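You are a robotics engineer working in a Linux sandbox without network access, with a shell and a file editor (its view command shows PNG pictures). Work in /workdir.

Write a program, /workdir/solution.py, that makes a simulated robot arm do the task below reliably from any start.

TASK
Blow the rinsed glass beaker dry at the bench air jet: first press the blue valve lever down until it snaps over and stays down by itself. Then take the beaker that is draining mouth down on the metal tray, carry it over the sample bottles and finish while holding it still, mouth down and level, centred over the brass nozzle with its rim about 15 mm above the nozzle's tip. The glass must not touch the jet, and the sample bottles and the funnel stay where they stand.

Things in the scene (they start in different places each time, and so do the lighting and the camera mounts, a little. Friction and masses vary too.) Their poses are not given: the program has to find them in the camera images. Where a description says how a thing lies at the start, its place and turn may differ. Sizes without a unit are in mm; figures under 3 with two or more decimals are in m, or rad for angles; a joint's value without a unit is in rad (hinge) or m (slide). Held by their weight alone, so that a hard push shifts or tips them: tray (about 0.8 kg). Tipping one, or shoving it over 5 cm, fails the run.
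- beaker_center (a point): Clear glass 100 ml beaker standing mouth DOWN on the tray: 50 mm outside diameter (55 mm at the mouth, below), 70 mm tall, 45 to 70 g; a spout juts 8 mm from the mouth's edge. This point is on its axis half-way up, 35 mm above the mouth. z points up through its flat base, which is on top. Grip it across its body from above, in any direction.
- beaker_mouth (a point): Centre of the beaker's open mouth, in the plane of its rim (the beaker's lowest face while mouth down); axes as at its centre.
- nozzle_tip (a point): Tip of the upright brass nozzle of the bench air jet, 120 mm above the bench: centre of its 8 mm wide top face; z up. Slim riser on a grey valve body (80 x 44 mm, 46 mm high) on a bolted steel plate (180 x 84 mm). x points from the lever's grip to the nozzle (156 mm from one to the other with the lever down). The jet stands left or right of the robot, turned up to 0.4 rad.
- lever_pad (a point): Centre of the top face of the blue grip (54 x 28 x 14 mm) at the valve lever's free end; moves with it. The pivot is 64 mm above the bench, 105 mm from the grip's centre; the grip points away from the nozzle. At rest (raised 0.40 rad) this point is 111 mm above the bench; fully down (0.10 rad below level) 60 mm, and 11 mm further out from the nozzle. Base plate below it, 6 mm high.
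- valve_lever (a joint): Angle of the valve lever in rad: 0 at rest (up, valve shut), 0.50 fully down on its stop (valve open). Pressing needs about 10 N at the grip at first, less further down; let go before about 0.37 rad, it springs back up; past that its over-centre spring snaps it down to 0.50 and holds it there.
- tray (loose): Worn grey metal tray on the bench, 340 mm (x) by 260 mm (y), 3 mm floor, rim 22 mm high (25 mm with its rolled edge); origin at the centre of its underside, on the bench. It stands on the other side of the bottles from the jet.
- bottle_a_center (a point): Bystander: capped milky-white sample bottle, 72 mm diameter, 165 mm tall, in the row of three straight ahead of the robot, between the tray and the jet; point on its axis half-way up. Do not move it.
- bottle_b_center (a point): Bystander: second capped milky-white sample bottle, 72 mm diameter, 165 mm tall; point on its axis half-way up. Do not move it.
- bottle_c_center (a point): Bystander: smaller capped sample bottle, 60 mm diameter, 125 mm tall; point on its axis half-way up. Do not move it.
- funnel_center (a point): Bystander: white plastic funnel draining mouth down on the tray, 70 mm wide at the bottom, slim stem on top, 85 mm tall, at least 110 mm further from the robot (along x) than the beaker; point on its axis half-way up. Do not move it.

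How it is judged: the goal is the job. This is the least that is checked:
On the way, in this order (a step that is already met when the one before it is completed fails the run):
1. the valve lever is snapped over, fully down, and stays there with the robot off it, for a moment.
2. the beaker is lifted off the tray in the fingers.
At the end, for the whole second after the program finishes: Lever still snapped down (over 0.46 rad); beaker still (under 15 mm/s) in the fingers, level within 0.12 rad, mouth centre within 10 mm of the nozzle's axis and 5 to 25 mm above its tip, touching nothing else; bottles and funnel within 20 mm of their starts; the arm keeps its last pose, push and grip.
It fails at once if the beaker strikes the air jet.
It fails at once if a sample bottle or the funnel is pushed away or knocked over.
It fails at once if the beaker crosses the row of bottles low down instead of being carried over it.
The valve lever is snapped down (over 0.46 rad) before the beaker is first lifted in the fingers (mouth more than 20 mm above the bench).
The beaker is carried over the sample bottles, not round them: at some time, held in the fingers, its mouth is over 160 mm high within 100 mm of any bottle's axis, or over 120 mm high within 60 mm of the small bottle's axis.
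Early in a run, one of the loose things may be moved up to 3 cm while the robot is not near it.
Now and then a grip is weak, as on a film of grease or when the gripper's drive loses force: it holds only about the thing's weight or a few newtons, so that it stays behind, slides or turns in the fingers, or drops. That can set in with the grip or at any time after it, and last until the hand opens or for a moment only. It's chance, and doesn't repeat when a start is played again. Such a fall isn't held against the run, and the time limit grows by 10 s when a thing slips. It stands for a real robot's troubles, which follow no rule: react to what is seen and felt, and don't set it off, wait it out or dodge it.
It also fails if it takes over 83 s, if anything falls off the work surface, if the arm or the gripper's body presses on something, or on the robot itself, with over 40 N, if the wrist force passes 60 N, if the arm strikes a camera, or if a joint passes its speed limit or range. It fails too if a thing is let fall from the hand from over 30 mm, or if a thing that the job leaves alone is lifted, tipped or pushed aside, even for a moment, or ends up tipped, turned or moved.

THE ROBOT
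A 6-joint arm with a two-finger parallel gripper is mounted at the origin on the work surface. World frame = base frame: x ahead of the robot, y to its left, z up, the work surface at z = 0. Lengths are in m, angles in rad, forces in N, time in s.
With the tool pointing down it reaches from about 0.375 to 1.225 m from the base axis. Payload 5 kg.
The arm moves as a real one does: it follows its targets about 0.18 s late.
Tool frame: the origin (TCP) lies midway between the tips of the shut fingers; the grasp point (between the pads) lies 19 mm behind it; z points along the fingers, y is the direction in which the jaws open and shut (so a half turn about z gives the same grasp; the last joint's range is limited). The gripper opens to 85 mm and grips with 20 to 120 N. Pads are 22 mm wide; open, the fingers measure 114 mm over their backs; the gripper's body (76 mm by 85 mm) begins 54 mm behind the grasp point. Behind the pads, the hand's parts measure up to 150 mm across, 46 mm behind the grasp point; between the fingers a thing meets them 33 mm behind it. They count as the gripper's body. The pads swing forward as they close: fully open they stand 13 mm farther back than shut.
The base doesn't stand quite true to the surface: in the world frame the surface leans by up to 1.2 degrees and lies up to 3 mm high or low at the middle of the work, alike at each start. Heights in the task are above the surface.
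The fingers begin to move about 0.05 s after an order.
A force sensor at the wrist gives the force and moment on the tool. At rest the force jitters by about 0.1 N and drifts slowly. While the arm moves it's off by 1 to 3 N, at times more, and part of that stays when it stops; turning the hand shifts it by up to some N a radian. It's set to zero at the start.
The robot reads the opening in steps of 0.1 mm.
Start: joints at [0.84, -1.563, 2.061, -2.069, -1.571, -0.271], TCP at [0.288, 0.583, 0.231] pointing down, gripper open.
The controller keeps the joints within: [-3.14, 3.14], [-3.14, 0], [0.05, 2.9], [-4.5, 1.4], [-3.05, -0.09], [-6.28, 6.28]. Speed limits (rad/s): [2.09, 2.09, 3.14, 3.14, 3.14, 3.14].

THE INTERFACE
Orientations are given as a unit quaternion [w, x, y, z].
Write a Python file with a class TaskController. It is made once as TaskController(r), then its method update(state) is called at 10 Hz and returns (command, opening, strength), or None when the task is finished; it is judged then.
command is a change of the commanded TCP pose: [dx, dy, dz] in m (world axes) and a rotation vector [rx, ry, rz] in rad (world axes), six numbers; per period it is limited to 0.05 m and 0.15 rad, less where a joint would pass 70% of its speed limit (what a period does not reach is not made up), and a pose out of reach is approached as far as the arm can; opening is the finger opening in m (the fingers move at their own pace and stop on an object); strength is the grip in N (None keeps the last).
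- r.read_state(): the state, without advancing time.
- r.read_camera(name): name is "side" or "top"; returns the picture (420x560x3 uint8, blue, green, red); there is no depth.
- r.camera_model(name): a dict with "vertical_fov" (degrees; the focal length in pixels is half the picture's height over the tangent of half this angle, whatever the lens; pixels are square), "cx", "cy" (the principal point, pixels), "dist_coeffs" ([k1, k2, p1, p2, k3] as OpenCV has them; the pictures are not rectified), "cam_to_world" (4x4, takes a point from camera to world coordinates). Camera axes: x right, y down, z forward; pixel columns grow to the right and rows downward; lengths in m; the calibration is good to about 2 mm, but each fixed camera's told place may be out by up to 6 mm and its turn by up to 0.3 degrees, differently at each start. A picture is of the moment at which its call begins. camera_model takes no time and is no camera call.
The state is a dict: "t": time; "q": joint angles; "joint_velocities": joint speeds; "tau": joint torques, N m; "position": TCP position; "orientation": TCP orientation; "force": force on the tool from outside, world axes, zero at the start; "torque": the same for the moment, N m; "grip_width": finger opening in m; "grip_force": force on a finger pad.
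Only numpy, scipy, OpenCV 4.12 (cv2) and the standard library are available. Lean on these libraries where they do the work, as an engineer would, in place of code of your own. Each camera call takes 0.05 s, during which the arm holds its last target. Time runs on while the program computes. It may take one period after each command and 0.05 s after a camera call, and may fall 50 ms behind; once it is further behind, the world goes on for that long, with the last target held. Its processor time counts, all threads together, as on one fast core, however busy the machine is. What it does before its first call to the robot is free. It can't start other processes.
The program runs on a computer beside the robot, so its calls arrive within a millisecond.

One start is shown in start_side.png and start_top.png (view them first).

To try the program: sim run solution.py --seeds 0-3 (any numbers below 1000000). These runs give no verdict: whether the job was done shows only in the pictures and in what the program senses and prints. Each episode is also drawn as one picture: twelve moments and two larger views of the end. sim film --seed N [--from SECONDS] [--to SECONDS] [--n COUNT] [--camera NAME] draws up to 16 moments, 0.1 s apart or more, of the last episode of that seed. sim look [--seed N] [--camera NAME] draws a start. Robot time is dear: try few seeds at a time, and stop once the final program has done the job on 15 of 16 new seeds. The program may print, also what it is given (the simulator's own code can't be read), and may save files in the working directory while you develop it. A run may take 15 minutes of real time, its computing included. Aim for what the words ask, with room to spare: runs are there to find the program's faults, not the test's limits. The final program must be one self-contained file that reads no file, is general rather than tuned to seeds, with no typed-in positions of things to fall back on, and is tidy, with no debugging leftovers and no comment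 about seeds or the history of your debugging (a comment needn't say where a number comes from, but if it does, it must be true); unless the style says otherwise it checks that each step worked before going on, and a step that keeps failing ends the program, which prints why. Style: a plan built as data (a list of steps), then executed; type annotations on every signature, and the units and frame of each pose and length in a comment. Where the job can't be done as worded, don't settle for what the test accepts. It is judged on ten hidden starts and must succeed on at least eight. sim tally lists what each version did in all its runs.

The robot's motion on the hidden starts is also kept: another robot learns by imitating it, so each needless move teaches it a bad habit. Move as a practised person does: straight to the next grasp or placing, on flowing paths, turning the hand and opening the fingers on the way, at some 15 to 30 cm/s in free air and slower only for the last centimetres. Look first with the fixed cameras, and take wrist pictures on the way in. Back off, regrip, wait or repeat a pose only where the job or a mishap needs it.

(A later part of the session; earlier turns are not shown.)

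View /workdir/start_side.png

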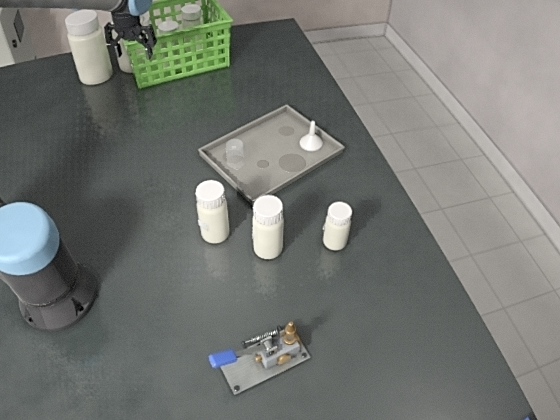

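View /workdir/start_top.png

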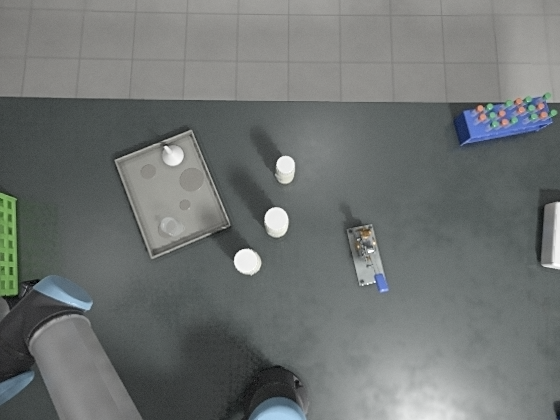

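View /workdir/pics/film_28_0.png

```bash
cd /workdir; cat > show.py <<'E'
import sys,pickle,base as S
from util import *
np.set_printoptions(precision=1,suppress=True,linewidth=200)
for k,n in enumerate(sys.argv[1:]):
    d=pickle.load(open(f'data/r{n}.pkl','rb')); ims=[]; full=[]
    for e in d['log']:
        st=e['st']
        if k==0: print('%.2f'%st['t'],e['phase'],e['target']*1e3,(st['position']-S.BENCH_ORIGIN)@S.BENCH_AXES*1e3,st['force'],'%.1f %.1f'%(st['grip_width']*1e3,st['grip_force']))
        if 'side' in e and e['phase'] in('grip','carry','hold'):
            p=proj(d['model']['side'],st['position']); ims.append(cv2.resize(cv2.getRectSubPix(e['side'],(100,100),tuple(p)),(400,400),interpolation=cv2.INTER_CUBIC))
        if 'top' in e: full.append(np.vstack([e['top'],e['side']])[::1,100:480])
    cv2.imwrite(f'pics/h{k}.png',mosaic(ims,5)); cv2.imwrite(f'pics/f{k}.png',mosaic(full[-14:],7))
E
python3 show.py 381443 364189
```

View /workdir/pics/h0.png

View /workdir/pics/h1.png

View /workdir/pics/f0.png

View /workdir/pics/f1.png

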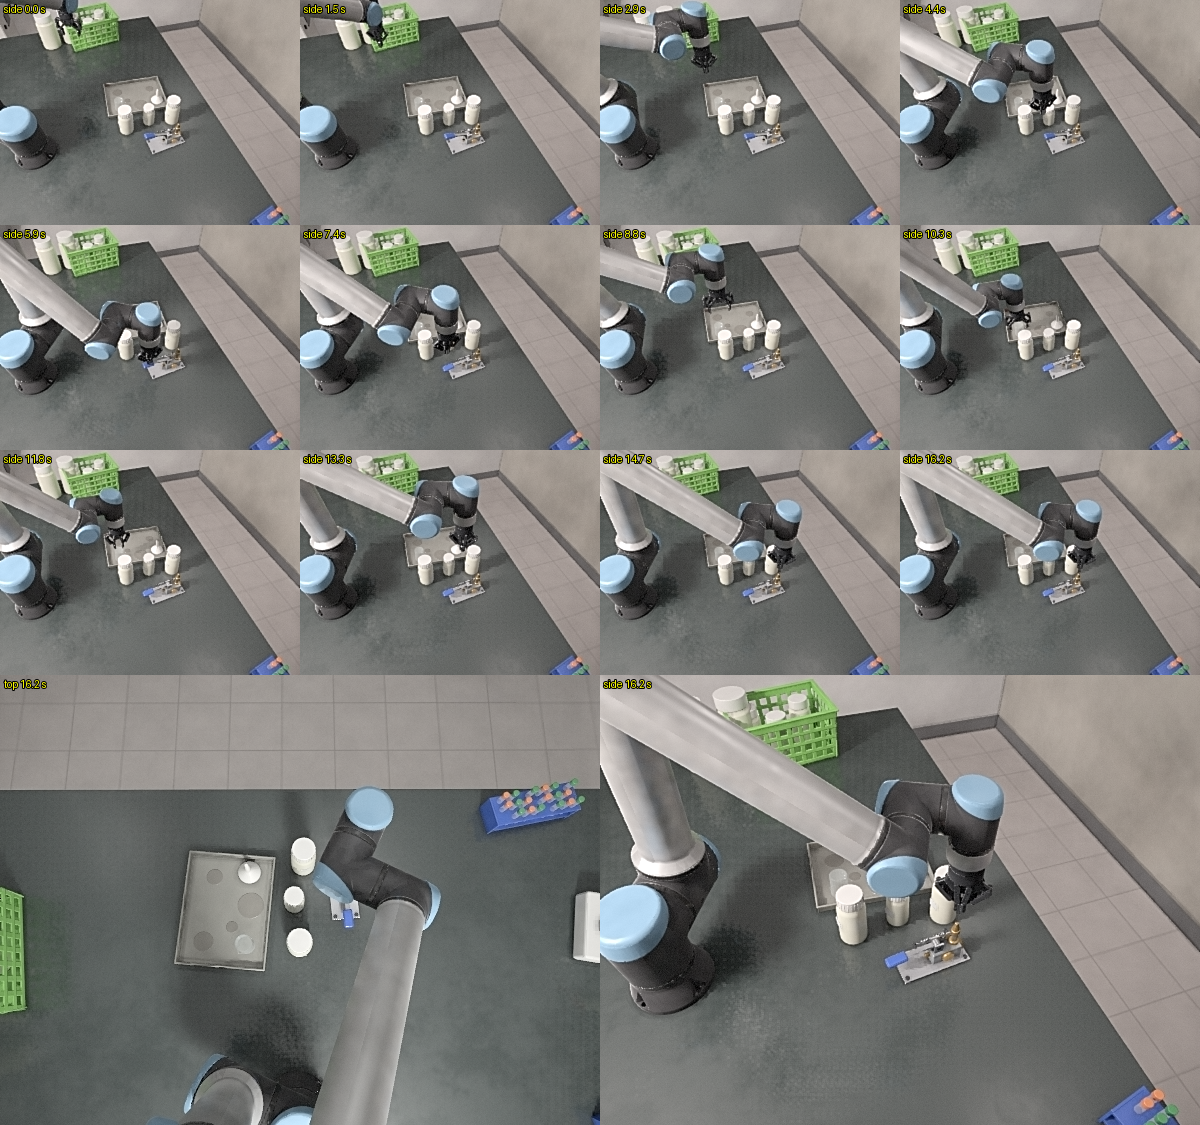

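```text
0.29 press [ 286.   579.4  233.3 1111. ] [286.  579.5 236.4] [ 0.2 -0.3 -0.1] 85.3 0.0
0.49 press [ 286.8  577.   230.  1111.1] [286.  579.5 236.1] [-0.   0.2  0.1] 79.8 0.0
0.59 press [ 289.5  569.2  230.  1111.5] [286.2 579.3 234.7] [-0.7  0.6 -0.5] 66.3 0.0
0.69 press [ 294.1  555.7  230.  1113.2] [286.7 577.7 232.3] [-0.9  0.9 -0.3] 51.6 0.0
0.89 press [ 300.6  536.8  230.  1117.7] [289.3 569.9 230.3] [-0.6  0.6 -0.6] 20.2 0.0
0.99 press [ 308.9  512.4  230.  1126.9] [292.1 561.6 230.1] [-0.4  1.5 -0.6] 4.6 0.0
1.09 press [ 317.8  486.3  230.  1140.7] [297.3 547.4 230.2] [-0.7  1.2 -0.1] 0.0 0.0
1.29 press [ 326.7  460.2  230.  1158.2] [307.6 517.1 230.2] [-1.6  0.7 -0.1] 0.0 0.0
1.39 press [ 335.6  434.1  230.  1178.9] [313.7 499.8 230.2] [-0.7  2.  -0.7] 0.0 0.0
1.49 press [ 344.6  408.   230.  1202.4] [321.6 477.4 230.3] [0.  1.2 0. ] 0.0 0.0
1.69 press [ 353.5  381.9  230.  1228.5] [334.1 440.1 230.3] [-1.   0.8 -0.7] 0.0 0.0
1.79 press [ 362.4  355.8  230.  1256.5] [340.4 421.9 230.2] [-1.8  1.5 -0.8] 0.0 0.0
1.89 press [ 371.3  329.7  230.  1286.2] [348.4 399.3 230.3] [0.5 0.8 0.2] 0.0 0.0
2.09 press [ 380.2  303.6  230.  1317.1] [360.9 361.8 230.2] [-1.2  1.3 -0.5] 0.0 0.0
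2.19 press [ 389.2  277.5  230.  1348.9] [367.2 343.7 230.2] [-2.   1.  -0.3] 0.0 0.0
2.29 press [ 398.1  251.4  230.  1381. ] [375.1 321.  230.1] [-0.6  1.3  0.3] 0.0 0.0
2.49 press [ 407.   225.3  230.  1413.2] [387.6 283.6 230.1] [-2.6  1.  -0.9] 0.0 0.0
2.59 press [ 415.9  199.2  230.  1444.9] [393.9 265.5 230.1] [-2.7  0.9 -0.1] 0.0 0.0
2.69 press [ 424.8  173.1  230.  1475.9] [401.8 242.8 230.1] [-2.4  0.6 -0.4] 0.0 0.0
2.89 press [ 433.7  147.   230.  1505.6] [414.4 205.3 230.1] [-2.3  0.1  0.4] 0.0 0.0
2.99 press [ 442.7  120.9  230.  1533.7] [420.6 187.3 230.1] [-2.5 -0.4 -0. ] 0.0 0.0
3.09 press [ 451.6   94.7  230.  1559.8] [428.5 164.7 230. ] [-2.1  2.3  0.3] 0.0 0.0
3.29 press [ 460.5   68.6  230.  1583.5] [441.1 127.1 230. ] [-2.7  0.9 -0.5] 0.0 0.0
3.39 press [ 469.4   42.5  230.  1604.3] [447.3 109.1 229.9] [-3.6  0.5  0.3] 0.0 0.0
3.49 press [ 478.3   16.4  229.5 1621.9] [455.3  86.5 230.1] [-2.6  1.3 -0.8] 0.0 0.0
3.69 press [ 487.2   -9.6  228.  1635.8] [467.8  48.8 230. ] [-3.3  0.3 -0.1] 0.0 0.0
3.79 press [ 496.1  -35.6  225.  1645.6] [474.1  30.8 229.8] [-3.1 -0.   0.3] 0.0 0.0
3.89 press [ 504.9  -61.3  220.2 1651.1] [482.    8.3 228.8] [-2.6  0.5 -0.8] 0.0 0.0
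4.09 press [ 513.4  -86.4  212.6 1652.1] [494.5 -29.2 225.5] [-3.2  0.5  0.3] 0.0 0.0
4.19 press [ 521.5 -110.1  201.3 1652.1] [500.7 -47.  222.6] [-2.6 -0.5  0.4] 0.0 0.0
4.29 press [ 528.2 -129.5  185.4 1652.1] [508.4 -68.9 217. ] [-3.5  0.3  0.5] 0.0 0.0
4.49 press [ 532.4 -142.   166.1 1652.1] [ 519.9 -104.   203.3] [-3.1  1.   0.3] 0.0 0.0
4.59 press [ 534.2 -147.2  146.3 1652.1] [ 524.9 -118.   193.4] [-2.5 -0.1 -0. ] 0.0 0.0
4.69 press [ 534.4 -147.8  131.5 1652.1] [ 529.5 -131.4  178.3] [-3.3 -1.9  0.9] 0.0 0.0
4.89 press [ 534.4 -147.8  122.4 1652.1] [ 533.5 -144.7  151. ] [-2.7 -0.4  0.5] 0.0 0.0
4.99 press [ 534.4 -147.8  115.5 1652.1] [ 534.2 -146.7  140.4] [-2.1 -0.5  0.1] 0.0 0.0
5.09 press [ 533.8 -147.8  108.7 1652.1] [ 534.4 -147.4  130.1] [-3.4 -0.  -1.1] 0.0 0.0
5.29 press [ 532.1 -148.   102.  1652.1] [ 534.3 -147.7  117.5] [-2.7 -0.4  0. ] 0.0 0.0
5.39 press [ 530.5 -148.1   95.3 1652.1] [ 534.1 -147.9  112.6] [-8.2  1.8 12.5] 0.0 4.6
5.49 press [ 528.8 -148.2   88.6 1652.1] [ 533.2 -148.2  107. ] [-7.8 -0.3 11. ] 0.0 4.1
5.69 press [ 527.2 -148.4   81.9 1652.1] [ 530.9 -148.3   97.1] [-6.9 -0.9  7.1] 0.0 2.7
5.79 press [ 525.5 -148.5   75.2 1652.1] [ 529.9 -148.4   92.4] [-5.8 -1.2  5.6] 0.0 2.2
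5.89 press [ 523.9 -148.6   68.7 1652.1] [ 528.4 -148.5   86.5] [-5.  -1.8  3.7] 0.0 1.4
6.09 press [ 523.2 -148.7   65.7 1652.1] [ 526.  -148.5   76.8] [-2.6  0.3 -0.2] -0.0 0.0
6.19 press [ 523.2 -148.7   65.7 1652.1] [ 524.9 -148.6   72.5] [-3.  -0.6 -0.2] 0.0 0.0
6.29 press [ 523.2 -148.7   65.7 1652.1] [ 524.  -148.6   68.8] [-3.4 -0.6 -0.2] 0.0 0.0
6.49 reach [ 523.2 -148.7   68.8 1652.1] [ 523.3 -148.6   66.2] [-3.  -0.  -0.2] 0.0 0.0
6.59 reach [ 523.2 -148.7   77.7 1652.1] [ 523.2 -148.6   66.1] [-3.1  0.  -0.4] 0.0 0.0
6.69 reach [ 523.2 -148.6   92.6 1652.1] [ 523.1 -148.6   67.9] [-2.3  0.1 -0.5] 0.0 0.0
6.89 reach [ 522.9 -147.2  113.4 1652. ] [ 523.2 -148.6   76.7] [-3.  -0.3 -0.1] 0.0 0.0
6.99 reach [ 521.7 -142.2  139.4 1651.4] [ 523.1 -148.5   85.7] [-2.7 -0.4 -1. ] 0.0 0.0
7.09 reach [ 519.3 -132.3  165.3 1648.9] [ 523.  -147.6  101.3] [-3.6  0.1 -0.4] 0.0 0.0
7.29 reach [ 515.7 -117.4  187.4 1642.8] [ 522.2 -142.8  134.2] [-3.7 -1.  -1.7] 0.0 0.0
7.39 reach [ 511.   -97.7  204.9 1630.7] [ 520.7 -136.7  151.1] [-3.2 -0.4  0.9] 0.0 0.0
7.49 reach [ 505.3  -73.8  217.5 1611.1] [ 518.4 -125.8  171.3] [-3.1 -0.2  1.3] 0.0 0.0
7.69 reach [ 499.   -47.7  225.3 1585.5] [ 512.5 -101.4  200.1] [-3.2 -0.8  0.1] 0.0 0.0
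7.79 reach [ 492.6  -20.8  229.1 1556.3] [508.8 -85.7 209.7] [-2.5 -0.5  0.3] 6.0 0.0
7.89 reach [ 486.1    6.3  229.9 1526.3] [503.8 -64.1 218.6] [-1.7  0.3  1. ] 20.8 0.0
8.09 reach [ 479.6   33.4  228.2 1498. ] [494.6 -26.7 227.6] [-2.6 -0.5  0.7] 50.7 0.0
8.19 reach [ 473.2   60.1  223.4 1473.8] [490.3  -8.  228.9] [-2.4  0.1  0.6] 65.3 0.0
8.29 reach [ 467.1   85.7  214.3 1456.1] [484.9  15.5 228.5] [-1.2 -0.4 -0.2] 79.0 0.0
8.49 reach [ 461.6  108.8  200.2 1446.4] [475.2  54.  223.8] [-2.2 -0.5  1.1] 84.9 0.0
8.59 reach [ 457.2  127.   181.3 1444. ] [471.3  71.7 218.4] [-1.8 -0.6 -0.2] 84.9 0.0
8.69 reach [ 454.   140.2  158.  1444. ] [466.5  92.4 208. ] [-2.2 -0.2  0.7] 84.9 0.0
8.89 reach [ 452.1  148.1  131.3 1444. ] [458.9 121.9 184.6] [-2.4 -0.8  1.1] 84.9 0.0
8.99 reach [ 451.4  151.2  104.5 1444. ] [457.  131.9 169.8] [-2.3 -0.7  2.3] 84.9 0.0
9.09 reach [ 451.3  151.5   82.6 1444. ] [455.1 140.8 148.1] [-2.9 -0.3  1.2] 84.9 0.0
9.29 reach [ 451.3  151.5   66.7 1444. ] [452.2 149.6 110.5] [-1.3  0.1 -0.1] 84.9 0.0
9.39 reach [ 451.3  151.5   56.8 1444. ] [452.1 150.8  95.2] [-3.   0.1  0.7] 84.9 0.0
9.49 reach [ 451.3  151.5   49.8 1444. ] [451.9 151.3  79.3] [-2.7  0.3 -0.2] 84.9 0.0
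9.69 reach [ 451.3  151.5   42.9 1444. ] [451.4 151.5  60. ] [-1.5 -0.  -0.1] 84.9 0.0
9.79 reach [ 451.3  151.5   36.1 1444. ] [451.5 151.5  54.2] [-2.3  0.5  0.2] 84.9 0.0
9.89 reach [ 451.3  151.5   33.  1444. ] [451.5 151.6  47.8] [-2.8 -0.1  0. ] 84.9 0.0
10.09 reach [ 451.3  151.5   33.  1444. ] [451.3 151.6  38. ] [-1.7  0.4  0.2] 84.9 0.0
10.19 grip [ 451.3  151.5   33.  1444. ] [451.3 151.6  35.3] [-1.7  0.7  0. ] 84.9 0.0
10.29 grip [ 451.3  151.5   33.  1444. ] [451.3 151.6  33.9] [-1.8 -0.3 -0.1] 79.4 0.0
10.44 grip [ 451.3  151.5   33.  1444. ] [451.3 151.6  33.2] [-1.9  0.3  0.2] 58.5 0.0
10.54 grip [ 451.3  151.5   33.  1444. ] [451.7 151.6  33.4] [-3.2  0.2  8.4] 48.4 50.0
10.64 grip [ 451.3  151.5   33.  1444. ] [451.8 151.6  33.4] [-3.6  0.1  9.5] 48.4 50.2
10.79 grip [ 451.3  151.5   33.  1444. ] [451.7 151.6  33.3] [-2.4 -0.3  0.6] 48.5 22.1
10.89 grip [ 451.3  151.5   33.  1444. ] [451.4 151.6  33.1] [-1.9  0.   1. ] 48.6 5.0
10.99 grip [ 451.3  151.5   33.  1444. ] [451.4 151.6  33.1] [-2.   0.4  0.6] 48.6 4.7
11.14 carry [ 451.3  151.5   35.9 1444. ] [451.4 151.5  33.1] [-2.1 -0.   0.8] 48.6 4.7
11.24 carry [ 451.3  151.5   44.4 1444. ] [451.3 151.6  33.2] [-2.1  0.2 -0.9] 48.6 4.6
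11.34 carry [ 451.4  151.5   58.7 1444. ] [451.2 151.6  35.1] [-2.3  0.4 -1.5] 48.6 4.4
11.49 carry [ 452.   150.7   78.6 1443.9] [451.2 151.6  42.3] [-2.2  0.5 -2.4] 48.6 3.4
11.59 carry [ 454.1  148.   104.  1443.4] [451.3 151.5  51.6] [-2.4  0.6 -1.1] 48.6 4.6
11.69 carry [ 458.4  142.6  130.3 1441.4] [452.  150.9  66.8] [-2.6 -0.8 -0.3] 48.2 4.1
11.84 carry [ 465.3  133.9  155.2 1436.3] [454.3 148.6  94.3] [-2.7 -0.5 -0.6] 24.9 0.0
11.94 carry [ 474.7  122.   177.  1425.6] [457.1 145.  114.2] [-1.2  0.2 -1. ] 8.8 0.0
12.04 carry [ 486.4  107.2  195.  1407.1] [462.5 138.6 137. ] [-2.6  0.4 -0.6] 0.0 0.0
12.19 carry [ 500.5   89.4  209.2 1378.7] [472.5 126.2 166.6] [-2.2  0.1  0. ] 0.0 0.0
12.29 carry [ 516.2   69.5  219.4 1340.6] [480.7 115.5 182.4] [-2.2  1.3 -0.6] 0.0 0.0
12.39 carry [ 532.7   48.7  225.8 1295.7] [492.4 100.9 197.5] [-3.   1.6 -0.8] 0.0 0.0
12.54 carry [ 549.5   27.5  229.1 1247. ] [510.7  77.8 213.8] [-1.8  1.7  0.8] 0.0 0.0
12.64 carry [ 566.4    6.1  230.  1197.6] [523.3  61.6 220.6] [-2.4  1.4  0.7] 0.0 0.0
12.74 carry [ 583.4  -15.3  229.6 1150.3] [538.5  42.6 225.7] [-1.5  0.   1.1] 0.0 0.0
12.89 carry [ 600.3  -36.7  228.6 1107.9] [559.6  15.7 229.1] [-1.6  0.1 -0.2] 0.0 0.0
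12.99 carry [ 617.2  -58.1  226.5 1073. ] [573.3  -1.6 229.7] [-1.1 -0.6  0.2] 0.0 0.0
13.09 carry [ 634.   -79.3  223.1 1048.2] [588.9 -21.2 229.3] [ 0.1  0.8 -0.3] 0.0 0.0
13.24 carry [ 650.6 -100.2  217.4 1035.9] [610.3 -48.5 227.4] [-0.6  0.7 -0.6] 0.0 0.0
13.34 carry [ 664.5 -117.8  209.3 1034.8] [624.  -65.7 225.1] [0.5 0.4 0.4] 0.0 0.0
13.44 carry [ 673.7 -129.5  199.  1034.8] [639.2 -84.9 221. ] [-0.5  1.2  1.1] 0.0 0.0
13.59 carry [ 678.  -134.8  188.7 1034.8] [ 658.  -108.9  212.4] [ 0.8 -0.3 -0.5] 0.0 0.0
13.69 carry [ 678.9 -136.   181.4 1034.8] [ 666.9 -120.3  205. ] [0.9 0.2 0.4] 0.0 0.0
13.79 carry [ 678.9 -136.   174.6 1034.8] [ 673.2 -128.5  196.1] [-0.  -1.6  0.5] 0.0 0.0
13.94 carry [ 678.9 -136.   167.9 1034.8] [ 677.4 -134.1  185. ] [-0.5 -0.2 -0.1] 0.0 0.0
14.04 carry [ 678.9 -136.   165.  1034.8] [ 678.4 -135.3  179. ] [0.2 0.5 0.1] 0.0 0.0
14.14 hold [ 678.9 -136.   165.  1034.8] [ 678.7 -135.8  173. ] [ 0.4  0.5 -0.6] 0.0 0.0
14.29 hold [ 678.9 -136.   165.  1034.8] [ 678.8 -135.9  167.1] [ 0.3  0.4 -0.2] 0.0 0.0
14.39 hold [ 678.9 -136.   165.  1034.8] [ 678.8 -135.9  165.8] [ 0.3 -0.1 -0.1] 0.0 0.0
14.49 hold [ 678.9 -136.   165.  1034.8] [ 678.9 -136.   165.3] [ 0.4 -0.   0. ] 0.0 0.0
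14.64 hold [ 678.9 -136.   165.  1034.8] [ 678.9 -136.   165.1] [ 0.2 -0.4 -0.2] 0.0 0.0
14.74 hold [ 678.9 -136.   165.  1034.8] [ 678.9 -136.   165. ] [ 0.3 -0.2 -0.3] 0.0 0.0
14.84 hold [ 678.9 -136.   165.  1034.8] [ 679.  -136.   165.1] [ 0.2 -0.3 -0. ] 0.0 0.0
```

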